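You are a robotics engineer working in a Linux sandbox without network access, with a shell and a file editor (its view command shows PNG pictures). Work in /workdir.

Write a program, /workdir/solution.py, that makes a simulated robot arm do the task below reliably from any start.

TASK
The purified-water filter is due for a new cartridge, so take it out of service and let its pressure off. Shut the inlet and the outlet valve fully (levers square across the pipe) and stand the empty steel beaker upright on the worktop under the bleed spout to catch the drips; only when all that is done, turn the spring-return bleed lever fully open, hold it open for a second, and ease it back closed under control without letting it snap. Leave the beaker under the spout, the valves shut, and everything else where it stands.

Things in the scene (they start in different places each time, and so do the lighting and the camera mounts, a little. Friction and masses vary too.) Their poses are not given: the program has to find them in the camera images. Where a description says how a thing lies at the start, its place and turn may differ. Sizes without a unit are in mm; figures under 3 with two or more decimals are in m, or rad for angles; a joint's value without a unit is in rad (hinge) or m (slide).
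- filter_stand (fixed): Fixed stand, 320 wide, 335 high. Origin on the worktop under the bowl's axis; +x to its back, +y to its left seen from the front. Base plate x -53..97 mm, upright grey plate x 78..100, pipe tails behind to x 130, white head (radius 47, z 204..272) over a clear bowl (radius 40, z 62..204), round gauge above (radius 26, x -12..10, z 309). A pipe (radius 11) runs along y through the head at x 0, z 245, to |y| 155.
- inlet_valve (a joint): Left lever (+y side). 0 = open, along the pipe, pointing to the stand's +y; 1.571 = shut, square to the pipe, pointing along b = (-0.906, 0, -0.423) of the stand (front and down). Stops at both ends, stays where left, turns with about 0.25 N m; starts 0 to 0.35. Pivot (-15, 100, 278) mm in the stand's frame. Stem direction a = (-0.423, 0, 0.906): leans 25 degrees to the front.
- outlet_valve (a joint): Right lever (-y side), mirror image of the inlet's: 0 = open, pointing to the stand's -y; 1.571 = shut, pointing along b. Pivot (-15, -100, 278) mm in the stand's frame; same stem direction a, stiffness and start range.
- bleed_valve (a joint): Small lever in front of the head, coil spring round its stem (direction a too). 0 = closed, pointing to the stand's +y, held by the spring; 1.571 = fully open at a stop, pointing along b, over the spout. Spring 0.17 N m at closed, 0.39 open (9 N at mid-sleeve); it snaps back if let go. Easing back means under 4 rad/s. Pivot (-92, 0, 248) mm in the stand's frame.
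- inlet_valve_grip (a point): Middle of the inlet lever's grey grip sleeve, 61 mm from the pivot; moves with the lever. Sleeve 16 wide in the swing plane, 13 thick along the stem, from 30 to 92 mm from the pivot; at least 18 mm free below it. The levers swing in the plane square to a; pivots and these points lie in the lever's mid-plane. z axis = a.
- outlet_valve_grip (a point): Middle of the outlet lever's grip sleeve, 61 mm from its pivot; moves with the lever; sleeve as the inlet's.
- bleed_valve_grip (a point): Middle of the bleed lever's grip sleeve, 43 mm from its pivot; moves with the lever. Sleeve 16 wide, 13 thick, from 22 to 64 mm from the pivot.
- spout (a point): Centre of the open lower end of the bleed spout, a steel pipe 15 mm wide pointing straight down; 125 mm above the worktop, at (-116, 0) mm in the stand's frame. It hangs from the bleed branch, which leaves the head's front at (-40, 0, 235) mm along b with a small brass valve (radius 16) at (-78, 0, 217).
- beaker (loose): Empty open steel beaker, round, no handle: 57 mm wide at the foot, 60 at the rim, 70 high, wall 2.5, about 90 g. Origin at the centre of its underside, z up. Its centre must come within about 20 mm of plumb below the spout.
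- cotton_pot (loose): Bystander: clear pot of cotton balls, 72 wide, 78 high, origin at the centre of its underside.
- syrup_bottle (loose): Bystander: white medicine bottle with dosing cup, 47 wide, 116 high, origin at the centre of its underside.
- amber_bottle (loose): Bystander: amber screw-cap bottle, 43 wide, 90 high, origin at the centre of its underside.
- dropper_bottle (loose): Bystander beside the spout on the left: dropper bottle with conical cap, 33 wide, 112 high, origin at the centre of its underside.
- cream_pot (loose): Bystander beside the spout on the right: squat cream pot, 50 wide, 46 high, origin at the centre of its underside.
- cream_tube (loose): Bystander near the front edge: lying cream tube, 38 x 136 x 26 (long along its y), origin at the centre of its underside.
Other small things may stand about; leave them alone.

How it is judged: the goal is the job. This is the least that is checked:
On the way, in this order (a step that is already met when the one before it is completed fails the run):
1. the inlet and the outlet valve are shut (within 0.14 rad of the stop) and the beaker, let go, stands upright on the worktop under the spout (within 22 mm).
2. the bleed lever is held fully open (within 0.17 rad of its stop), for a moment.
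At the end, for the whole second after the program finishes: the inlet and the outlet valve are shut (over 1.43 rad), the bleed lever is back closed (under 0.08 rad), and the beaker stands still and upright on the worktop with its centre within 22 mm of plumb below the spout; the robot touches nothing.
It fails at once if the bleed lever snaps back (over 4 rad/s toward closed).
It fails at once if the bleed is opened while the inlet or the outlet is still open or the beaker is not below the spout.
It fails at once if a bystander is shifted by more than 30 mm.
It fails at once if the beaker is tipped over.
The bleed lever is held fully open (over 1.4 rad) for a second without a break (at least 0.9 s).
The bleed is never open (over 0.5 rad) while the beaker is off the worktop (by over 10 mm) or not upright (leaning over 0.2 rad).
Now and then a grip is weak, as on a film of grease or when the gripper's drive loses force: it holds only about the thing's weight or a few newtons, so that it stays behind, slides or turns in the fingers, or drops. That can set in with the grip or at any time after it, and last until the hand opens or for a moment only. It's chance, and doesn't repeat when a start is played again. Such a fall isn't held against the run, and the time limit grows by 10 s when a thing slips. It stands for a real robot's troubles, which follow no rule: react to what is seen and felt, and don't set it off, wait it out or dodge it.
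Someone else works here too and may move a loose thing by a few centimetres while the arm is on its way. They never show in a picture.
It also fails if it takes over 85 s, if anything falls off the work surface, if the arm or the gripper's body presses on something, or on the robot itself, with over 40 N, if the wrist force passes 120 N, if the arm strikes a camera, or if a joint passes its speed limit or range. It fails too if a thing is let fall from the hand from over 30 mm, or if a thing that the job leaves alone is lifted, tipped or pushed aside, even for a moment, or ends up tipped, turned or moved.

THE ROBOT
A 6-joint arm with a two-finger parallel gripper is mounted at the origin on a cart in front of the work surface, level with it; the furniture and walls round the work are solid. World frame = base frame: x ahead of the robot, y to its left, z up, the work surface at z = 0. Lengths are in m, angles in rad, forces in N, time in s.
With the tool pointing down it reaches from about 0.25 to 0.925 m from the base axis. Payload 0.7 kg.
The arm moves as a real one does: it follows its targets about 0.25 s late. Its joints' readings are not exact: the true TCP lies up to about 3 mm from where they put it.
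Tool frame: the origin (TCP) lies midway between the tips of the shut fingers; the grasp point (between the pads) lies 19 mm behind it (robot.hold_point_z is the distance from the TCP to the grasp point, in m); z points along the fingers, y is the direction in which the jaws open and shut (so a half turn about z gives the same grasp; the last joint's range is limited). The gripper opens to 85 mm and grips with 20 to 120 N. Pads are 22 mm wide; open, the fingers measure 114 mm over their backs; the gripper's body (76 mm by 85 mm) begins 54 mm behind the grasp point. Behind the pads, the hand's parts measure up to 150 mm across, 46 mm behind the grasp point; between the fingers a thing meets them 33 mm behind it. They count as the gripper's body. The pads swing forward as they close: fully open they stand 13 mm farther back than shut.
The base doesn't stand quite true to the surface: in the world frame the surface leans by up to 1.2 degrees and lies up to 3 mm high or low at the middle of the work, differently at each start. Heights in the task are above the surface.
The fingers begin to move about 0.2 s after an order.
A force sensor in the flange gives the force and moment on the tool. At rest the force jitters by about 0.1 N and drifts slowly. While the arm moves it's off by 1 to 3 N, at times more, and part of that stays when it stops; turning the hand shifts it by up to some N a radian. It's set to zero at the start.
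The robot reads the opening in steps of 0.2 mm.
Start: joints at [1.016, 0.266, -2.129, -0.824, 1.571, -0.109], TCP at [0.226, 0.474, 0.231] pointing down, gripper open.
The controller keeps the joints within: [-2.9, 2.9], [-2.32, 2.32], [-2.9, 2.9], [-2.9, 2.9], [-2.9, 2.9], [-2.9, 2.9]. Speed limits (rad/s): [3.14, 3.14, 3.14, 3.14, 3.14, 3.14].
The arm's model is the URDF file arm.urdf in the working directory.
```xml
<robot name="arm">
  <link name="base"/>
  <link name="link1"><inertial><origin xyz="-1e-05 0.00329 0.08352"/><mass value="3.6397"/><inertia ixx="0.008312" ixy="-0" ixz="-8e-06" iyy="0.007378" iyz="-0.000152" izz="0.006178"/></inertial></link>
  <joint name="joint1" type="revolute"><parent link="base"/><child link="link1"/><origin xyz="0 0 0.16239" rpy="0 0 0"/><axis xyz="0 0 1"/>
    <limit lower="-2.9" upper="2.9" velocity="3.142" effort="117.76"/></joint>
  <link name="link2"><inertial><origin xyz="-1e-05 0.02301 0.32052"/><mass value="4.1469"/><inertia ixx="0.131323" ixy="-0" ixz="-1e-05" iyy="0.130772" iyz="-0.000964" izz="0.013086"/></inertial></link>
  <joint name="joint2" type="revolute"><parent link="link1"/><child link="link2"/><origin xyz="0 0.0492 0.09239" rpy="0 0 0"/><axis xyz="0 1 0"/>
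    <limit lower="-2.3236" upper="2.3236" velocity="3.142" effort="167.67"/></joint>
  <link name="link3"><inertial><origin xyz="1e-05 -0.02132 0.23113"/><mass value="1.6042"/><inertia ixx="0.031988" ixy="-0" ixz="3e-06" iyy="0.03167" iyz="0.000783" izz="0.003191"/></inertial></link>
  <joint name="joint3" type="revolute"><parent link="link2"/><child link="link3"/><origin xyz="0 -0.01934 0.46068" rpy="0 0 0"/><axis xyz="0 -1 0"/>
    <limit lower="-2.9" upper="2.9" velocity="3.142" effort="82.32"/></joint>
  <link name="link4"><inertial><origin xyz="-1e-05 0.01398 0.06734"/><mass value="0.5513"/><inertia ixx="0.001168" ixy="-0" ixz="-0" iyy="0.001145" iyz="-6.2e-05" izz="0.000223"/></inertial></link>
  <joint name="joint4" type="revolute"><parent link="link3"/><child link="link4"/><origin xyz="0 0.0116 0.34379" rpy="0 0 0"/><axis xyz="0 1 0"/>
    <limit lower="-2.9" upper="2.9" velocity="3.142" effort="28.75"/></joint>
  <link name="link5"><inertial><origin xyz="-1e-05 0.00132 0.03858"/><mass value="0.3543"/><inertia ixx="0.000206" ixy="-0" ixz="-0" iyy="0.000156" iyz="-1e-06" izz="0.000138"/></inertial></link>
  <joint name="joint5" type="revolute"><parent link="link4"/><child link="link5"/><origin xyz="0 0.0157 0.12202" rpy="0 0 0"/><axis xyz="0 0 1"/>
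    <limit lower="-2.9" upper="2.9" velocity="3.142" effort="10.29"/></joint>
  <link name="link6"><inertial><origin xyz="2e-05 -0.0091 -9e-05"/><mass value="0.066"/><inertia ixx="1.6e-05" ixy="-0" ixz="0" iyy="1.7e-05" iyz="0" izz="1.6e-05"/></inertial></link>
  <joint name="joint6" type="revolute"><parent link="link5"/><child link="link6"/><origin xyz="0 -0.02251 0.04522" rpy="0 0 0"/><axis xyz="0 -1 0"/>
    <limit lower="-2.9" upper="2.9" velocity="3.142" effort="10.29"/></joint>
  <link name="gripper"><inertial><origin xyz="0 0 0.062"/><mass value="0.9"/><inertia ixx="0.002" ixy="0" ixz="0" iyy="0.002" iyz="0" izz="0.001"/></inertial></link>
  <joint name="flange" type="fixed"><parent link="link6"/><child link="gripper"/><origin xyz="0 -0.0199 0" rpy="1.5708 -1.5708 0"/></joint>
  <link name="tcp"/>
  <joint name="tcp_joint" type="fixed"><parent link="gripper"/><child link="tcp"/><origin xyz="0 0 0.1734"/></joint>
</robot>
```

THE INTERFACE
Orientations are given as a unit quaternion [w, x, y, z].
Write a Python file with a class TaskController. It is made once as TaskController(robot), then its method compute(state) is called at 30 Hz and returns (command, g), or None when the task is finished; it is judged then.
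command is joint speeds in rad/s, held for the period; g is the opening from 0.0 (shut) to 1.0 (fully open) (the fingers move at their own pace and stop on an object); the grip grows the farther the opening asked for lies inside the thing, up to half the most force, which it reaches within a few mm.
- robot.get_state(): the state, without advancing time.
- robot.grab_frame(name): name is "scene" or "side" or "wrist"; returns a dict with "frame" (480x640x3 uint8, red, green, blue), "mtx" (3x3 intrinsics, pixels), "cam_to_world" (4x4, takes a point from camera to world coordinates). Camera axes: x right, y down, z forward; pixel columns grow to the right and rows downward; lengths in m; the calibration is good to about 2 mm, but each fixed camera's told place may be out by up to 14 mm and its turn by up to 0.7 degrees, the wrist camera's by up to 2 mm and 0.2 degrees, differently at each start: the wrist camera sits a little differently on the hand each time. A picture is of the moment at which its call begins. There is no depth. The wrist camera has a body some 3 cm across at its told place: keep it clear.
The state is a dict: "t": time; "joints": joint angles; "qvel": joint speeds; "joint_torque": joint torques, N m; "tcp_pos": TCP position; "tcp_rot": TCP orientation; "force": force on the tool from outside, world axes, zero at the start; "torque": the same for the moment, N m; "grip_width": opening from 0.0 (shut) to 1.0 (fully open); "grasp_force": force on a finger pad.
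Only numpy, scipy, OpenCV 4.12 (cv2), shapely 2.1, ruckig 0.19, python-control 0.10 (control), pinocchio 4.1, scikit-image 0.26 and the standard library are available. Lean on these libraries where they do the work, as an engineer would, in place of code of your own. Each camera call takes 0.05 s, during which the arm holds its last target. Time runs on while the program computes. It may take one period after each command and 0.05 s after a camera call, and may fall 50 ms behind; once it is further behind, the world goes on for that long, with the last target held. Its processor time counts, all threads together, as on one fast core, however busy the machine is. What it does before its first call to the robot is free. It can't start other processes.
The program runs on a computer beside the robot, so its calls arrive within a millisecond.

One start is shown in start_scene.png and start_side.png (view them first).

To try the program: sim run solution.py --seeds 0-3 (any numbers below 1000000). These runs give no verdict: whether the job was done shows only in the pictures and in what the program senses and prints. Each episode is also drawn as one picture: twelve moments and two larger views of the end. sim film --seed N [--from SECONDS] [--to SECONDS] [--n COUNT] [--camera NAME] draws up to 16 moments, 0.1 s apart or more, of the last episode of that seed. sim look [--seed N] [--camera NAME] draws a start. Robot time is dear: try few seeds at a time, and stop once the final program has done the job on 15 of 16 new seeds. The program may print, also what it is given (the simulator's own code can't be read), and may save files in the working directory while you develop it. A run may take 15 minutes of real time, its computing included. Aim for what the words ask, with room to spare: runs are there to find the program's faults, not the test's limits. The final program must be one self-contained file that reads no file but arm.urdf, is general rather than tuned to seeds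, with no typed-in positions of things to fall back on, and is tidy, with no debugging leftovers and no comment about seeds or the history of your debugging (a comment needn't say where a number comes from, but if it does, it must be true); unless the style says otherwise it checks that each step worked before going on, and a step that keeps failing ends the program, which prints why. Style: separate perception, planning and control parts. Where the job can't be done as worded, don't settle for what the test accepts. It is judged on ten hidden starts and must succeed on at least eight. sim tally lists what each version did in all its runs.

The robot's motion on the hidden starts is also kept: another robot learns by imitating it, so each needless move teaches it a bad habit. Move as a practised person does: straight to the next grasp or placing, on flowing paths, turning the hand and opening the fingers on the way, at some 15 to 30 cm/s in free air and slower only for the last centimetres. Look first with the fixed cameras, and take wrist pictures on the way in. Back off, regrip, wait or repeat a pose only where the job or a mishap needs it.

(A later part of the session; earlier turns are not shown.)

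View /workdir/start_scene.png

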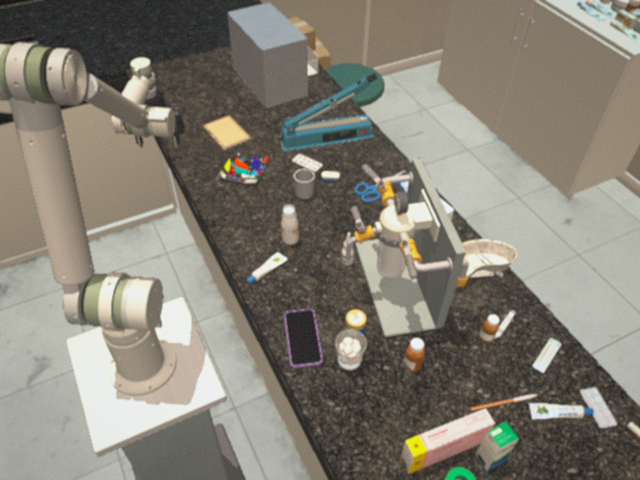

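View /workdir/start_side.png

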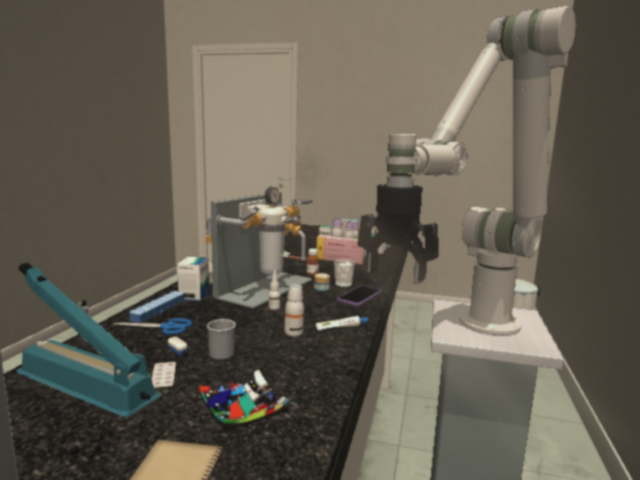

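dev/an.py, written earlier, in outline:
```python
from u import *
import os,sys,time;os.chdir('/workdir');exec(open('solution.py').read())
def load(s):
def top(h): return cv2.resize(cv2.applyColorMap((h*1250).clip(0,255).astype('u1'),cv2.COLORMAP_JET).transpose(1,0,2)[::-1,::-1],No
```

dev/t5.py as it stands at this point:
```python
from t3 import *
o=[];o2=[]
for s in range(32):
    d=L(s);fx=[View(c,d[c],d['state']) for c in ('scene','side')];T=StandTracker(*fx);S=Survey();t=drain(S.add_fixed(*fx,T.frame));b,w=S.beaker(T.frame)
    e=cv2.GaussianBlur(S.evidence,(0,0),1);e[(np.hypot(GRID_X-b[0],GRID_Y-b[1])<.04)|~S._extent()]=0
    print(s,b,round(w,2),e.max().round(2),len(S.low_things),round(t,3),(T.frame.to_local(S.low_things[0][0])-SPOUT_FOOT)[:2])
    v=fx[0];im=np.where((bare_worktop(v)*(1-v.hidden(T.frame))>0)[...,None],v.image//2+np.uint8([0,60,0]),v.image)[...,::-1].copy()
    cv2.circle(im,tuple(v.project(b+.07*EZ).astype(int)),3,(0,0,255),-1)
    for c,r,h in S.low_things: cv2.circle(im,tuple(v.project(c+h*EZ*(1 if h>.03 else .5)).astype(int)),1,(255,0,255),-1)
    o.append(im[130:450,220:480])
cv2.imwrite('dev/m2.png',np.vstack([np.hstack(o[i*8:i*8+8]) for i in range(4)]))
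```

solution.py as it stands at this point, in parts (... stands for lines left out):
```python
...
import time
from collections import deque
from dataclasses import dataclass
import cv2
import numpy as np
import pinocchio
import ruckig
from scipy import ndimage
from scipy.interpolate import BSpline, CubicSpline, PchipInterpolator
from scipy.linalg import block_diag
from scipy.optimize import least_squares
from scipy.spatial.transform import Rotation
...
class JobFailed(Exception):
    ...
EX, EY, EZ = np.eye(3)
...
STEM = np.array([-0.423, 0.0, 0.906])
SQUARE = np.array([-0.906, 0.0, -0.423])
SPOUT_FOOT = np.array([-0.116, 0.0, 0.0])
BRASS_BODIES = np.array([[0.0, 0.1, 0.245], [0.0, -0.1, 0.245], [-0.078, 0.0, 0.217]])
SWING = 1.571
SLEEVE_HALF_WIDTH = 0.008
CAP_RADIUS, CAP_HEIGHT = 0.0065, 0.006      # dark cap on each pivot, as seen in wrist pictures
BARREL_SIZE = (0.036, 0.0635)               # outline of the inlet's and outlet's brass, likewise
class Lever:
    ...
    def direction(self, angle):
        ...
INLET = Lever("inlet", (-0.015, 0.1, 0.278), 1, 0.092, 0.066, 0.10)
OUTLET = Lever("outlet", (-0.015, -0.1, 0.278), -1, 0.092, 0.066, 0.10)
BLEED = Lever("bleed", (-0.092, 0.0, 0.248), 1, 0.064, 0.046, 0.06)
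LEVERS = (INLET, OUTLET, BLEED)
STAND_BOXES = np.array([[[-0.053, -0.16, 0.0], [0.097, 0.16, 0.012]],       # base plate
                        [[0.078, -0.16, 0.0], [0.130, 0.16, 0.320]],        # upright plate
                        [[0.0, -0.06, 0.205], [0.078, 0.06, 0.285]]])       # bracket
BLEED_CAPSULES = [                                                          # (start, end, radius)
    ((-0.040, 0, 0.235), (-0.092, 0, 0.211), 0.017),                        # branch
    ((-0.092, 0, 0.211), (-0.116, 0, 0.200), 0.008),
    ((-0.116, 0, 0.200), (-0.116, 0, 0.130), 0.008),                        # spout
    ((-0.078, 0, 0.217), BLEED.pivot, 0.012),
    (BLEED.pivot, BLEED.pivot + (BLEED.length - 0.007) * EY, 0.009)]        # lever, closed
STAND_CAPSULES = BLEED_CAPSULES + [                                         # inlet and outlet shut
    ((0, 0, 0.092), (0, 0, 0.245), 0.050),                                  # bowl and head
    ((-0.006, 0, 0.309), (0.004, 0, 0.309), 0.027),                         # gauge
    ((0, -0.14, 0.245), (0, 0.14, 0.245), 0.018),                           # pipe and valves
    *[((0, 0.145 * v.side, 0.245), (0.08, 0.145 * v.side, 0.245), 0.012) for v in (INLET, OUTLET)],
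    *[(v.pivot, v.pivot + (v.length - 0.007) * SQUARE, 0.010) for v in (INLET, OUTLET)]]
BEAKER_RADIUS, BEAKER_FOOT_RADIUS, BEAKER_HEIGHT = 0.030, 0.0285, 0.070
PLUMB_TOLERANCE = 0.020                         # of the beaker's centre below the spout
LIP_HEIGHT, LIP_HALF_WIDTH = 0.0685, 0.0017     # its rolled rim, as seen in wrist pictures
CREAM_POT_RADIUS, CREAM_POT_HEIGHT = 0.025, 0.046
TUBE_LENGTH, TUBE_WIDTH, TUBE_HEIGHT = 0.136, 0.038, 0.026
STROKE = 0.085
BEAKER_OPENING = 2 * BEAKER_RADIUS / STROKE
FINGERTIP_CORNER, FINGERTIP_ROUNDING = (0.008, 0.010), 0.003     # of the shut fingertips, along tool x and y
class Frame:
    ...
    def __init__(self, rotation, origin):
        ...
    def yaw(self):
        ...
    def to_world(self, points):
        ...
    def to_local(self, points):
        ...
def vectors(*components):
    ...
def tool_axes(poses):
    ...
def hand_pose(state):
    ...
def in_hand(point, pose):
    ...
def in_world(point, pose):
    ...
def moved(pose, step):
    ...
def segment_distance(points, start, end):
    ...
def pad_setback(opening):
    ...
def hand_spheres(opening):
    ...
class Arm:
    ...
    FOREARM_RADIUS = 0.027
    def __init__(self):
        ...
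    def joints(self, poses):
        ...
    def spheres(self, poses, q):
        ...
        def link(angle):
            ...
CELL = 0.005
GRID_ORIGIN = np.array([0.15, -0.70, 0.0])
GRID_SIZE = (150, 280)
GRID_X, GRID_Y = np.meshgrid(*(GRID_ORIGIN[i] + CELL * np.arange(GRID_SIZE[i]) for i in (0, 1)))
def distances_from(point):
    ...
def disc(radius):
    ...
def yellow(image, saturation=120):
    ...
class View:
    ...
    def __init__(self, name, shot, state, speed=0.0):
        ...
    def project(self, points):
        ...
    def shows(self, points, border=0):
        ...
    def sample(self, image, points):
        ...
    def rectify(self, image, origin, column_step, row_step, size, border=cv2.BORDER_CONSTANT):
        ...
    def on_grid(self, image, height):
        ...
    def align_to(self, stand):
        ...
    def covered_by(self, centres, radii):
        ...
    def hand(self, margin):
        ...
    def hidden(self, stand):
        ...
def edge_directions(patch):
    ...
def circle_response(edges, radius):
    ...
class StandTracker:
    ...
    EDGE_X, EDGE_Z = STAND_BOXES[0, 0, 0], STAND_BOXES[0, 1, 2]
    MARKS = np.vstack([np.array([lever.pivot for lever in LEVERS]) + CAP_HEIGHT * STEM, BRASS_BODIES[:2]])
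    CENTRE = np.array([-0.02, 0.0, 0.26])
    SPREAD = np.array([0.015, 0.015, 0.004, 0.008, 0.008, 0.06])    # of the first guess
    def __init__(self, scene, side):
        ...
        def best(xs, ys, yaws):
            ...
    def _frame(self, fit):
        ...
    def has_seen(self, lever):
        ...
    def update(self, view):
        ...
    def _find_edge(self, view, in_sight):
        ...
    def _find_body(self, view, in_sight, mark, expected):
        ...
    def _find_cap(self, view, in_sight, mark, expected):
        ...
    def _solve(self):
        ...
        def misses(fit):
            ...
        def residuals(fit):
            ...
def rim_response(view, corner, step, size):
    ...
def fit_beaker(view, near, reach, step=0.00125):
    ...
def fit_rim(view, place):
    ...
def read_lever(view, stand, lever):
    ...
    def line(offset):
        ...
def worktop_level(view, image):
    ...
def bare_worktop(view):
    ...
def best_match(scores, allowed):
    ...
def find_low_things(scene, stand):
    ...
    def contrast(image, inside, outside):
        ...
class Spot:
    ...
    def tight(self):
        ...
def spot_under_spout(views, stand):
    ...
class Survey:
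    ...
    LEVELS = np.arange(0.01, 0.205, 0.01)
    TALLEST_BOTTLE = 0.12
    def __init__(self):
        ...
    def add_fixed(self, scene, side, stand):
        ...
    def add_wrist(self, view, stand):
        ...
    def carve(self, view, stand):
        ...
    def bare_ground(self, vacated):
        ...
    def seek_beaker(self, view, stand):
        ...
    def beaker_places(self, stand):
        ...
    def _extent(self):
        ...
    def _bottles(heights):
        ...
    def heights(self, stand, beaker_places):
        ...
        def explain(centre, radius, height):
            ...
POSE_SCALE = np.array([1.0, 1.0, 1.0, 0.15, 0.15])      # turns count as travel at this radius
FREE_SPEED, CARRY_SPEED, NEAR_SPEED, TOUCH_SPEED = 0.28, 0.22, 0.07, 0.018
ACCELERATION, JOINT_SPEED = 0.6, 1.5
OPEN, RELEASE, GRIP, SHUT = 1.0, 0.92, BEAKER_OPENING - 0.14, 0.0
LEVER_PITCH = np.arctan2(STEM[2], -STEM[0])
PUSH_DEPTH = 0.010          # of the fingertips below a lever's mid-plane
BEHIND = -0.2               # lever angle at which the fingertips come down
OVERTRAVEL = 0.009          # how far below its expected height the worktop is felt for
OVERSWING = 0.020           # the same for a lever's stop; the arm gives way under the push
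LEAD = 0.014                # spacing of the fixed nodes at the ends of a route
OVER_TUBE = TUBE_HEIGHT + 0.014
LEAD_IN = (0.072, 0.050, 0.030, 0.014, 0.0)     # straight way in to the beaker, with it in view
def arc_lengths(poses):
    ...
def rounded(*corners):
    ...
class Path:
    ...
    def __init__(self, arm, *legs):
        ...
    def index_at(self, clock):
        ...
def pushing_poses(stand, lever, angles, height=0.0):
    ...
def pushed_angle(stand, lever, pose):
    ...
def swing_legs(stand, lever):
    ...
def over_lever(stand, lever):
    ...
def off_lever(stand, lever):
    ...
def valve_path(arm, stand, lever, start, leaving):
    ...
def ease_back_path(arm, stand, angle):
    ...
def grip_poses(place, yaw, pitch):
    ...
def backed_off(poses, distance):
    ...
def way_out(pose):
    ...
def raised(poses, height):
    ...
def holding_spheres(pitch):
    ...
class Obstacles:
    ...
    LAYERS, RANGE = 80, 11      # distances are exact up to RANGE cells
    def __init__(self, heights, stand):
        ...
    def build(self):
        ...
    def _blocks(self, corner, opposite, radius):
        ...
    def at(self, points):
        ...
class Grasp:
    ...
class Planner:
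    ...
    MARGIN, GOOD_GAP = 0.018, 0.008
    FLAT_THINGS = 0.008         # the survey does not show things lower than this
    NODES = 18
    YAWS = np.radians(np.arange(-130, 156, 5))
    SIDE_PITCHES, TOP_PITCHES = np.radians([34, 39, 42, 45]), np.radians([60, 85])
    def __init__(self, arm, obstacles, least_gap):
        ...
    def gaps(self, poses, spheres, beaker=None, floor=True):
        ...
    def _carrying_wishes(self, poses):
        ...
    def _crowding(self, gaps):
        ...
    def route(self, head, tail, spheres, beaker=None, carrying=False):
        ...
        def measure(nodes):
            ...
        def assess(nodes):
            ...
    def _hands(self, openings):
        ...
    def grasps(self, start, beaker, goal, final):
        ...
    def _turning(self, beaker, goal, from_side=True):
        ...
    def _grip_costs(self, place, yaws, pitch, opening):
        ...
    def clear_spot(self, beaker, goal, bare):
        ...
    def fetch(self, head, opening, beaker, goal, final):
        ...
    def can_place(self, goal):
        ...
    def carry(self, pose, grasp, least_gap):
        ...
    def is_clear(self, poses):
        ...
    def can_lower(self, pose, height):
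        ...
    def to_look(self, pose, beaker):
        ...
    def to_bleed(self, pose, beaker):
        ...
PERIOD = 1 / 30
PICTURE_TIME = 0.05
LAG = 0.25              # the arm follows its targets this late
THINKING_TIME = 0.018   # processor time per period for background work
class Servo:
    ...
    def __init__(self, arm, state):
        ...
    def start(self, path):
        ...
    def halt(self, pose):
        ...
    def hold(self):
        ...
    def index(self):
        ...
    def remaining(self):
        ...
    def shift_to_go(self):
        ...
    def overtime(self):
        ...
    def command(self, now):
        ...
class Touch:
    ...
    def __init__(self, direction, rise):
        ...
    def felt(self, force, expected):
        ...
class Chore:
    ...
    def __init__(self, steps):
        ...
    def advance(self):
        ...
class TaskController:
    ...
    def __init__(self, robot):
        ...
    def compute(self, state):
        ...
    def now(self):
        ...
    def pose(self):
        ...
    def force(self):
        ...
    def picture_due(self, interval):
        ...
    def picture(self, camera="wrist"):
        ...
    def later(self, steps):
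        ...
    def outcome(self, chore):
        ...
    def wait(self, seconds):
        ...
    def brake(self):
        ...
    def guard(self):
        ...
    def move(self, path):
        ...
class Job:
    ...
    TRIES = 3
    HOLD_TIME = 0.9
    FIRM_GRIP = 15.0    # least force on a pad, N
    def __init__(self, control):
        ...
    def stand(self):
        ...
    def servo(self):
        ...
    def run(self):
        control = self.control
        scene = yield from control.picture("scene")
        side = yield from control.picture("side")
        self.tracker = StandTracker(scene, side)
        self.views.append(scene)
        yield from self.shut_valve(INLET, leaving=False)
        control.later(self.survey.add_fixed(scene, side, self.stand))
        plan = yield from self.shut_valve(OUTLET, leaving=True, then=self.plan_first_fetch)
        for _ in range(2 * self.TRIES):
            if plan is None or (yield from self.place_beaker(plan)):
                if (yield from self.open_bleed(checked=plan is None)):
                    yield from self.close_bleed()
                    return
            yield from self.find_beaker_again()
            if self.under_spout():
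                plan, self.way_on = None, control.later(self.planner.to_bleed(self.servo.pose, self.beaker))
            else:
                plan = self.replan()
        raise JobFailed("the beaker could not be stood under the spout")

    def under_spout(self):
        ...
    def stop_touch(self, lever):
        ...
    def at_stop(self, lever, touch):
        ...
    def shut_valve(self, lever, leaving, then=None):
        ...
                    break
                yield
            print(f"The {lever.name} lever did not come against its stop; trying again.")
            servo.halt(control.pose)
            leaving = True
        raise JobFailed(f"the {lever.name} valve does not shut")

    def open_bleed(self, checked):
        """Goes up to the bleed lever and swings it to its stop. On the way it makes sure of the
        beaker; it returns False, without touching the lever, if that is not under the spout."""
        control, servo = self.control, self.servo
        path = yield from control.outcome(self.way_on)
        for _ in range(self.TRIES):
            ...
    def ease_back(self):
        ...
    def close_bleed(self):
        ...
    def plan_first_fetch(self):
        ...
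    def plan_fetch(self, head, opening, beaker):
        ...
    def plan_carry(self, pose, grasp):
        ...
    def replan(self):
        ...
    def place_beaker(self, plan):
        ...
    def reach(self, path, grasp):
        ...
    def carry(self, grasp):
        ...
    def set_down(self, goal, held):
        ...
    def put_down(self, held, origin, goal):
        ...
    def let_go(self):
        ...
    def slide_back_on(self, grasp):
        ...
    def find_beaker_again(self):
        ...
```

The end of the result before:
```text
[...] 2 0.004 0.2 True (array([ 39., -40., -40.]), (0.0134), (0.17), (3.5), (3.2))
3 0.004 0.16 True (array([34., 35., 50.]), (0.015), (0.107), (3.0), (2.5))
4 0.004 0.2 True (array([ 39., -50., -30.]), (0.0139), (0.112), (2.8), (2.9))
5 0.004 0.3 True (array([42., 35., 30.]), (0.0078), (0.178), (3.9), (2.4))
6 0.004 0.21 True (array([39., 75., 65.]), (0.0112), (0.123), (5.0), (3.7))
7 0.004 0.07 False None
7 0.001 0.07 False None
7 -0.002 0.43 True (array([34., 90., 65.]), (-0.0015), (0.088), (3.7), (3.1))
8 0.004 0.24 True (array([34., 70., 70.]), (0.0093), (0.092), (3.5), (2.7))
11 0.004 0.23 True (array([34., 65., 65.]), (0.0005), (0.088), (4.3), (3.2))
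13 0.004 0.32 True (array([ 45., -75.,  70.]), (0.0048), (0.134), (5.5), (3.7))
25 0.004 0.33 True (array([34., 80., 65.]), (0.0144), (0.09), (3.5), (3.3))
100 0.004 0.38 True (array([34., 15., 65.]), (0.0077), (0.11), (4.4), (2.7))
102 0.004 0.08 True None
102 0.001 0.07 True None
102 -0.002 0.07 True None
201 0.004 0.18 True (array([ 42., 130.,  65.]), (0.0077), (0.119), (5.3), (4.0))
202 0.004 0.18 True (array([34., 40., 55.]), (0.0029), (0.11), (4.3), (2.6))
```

```bash
cd /workdir/dev; cat > t29.py <<'E'
from an import *
o=[]
for s in sys.argv[1:]:
    d=load(s);S=d['S'];fr=[f for f in d['fr'] if f[3]=='open_bleed'][:2];tip=S.to_world(SPOUT_FOOT+.125*EZ);row=[]
    for n,f,st,ph in fr:
        v=View(n,f,st);q=v.rectify(v.image,tip+[.025,.025,0],-EY*.00025,-EX*.00025,(200,200))[...,::-1].copy();cv2.circle(q,(100,100),30,(0,255,0),1);row.append(q)
    o.append(cv2.putText(np.hstack(row+[row[0]*0]*(2-len(row))),s,(3,15),0,.5,(0,255,255)))
o+=[o[0]*0]*3
cv2.imwrite('dev/m2.png',np.vstack([np.hstack(o[4*i:4*i+4]) for i in range(len(o)//4)]))
E
python3 t29.py 100 102 201 202 1 4 6 7 11 13 25 3; python3 t15.py 201 202 100 7 | grep spot
```

View /workdir/dev/m2.png

View /workdir/dev/m.png

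```text
   spot [16. -6.  0.] 2.8 0.14 True [ 42. 130.  65.] 0.008
   spot [18.  6.  0.] 0.9 0.15 True [34. 40. 55.] 0.003
   spot [ 3. 13.  0.] 6.4 0.12 True [34. 15. 65.] 0.008
   spot [ 6. 19.  0.] -1.0 0.09 False None None
Traceback (most recent call last):
  File "/workdir/dev/t29.py", line 7, in <module>
    o.append(cv2.putText(np.hstack(row+[row[0]*0]*(2-len(row))),s,(3,15),0,.5,(0,255,255)))
                                        ~~~^^^
IndexError: list index out of range
```

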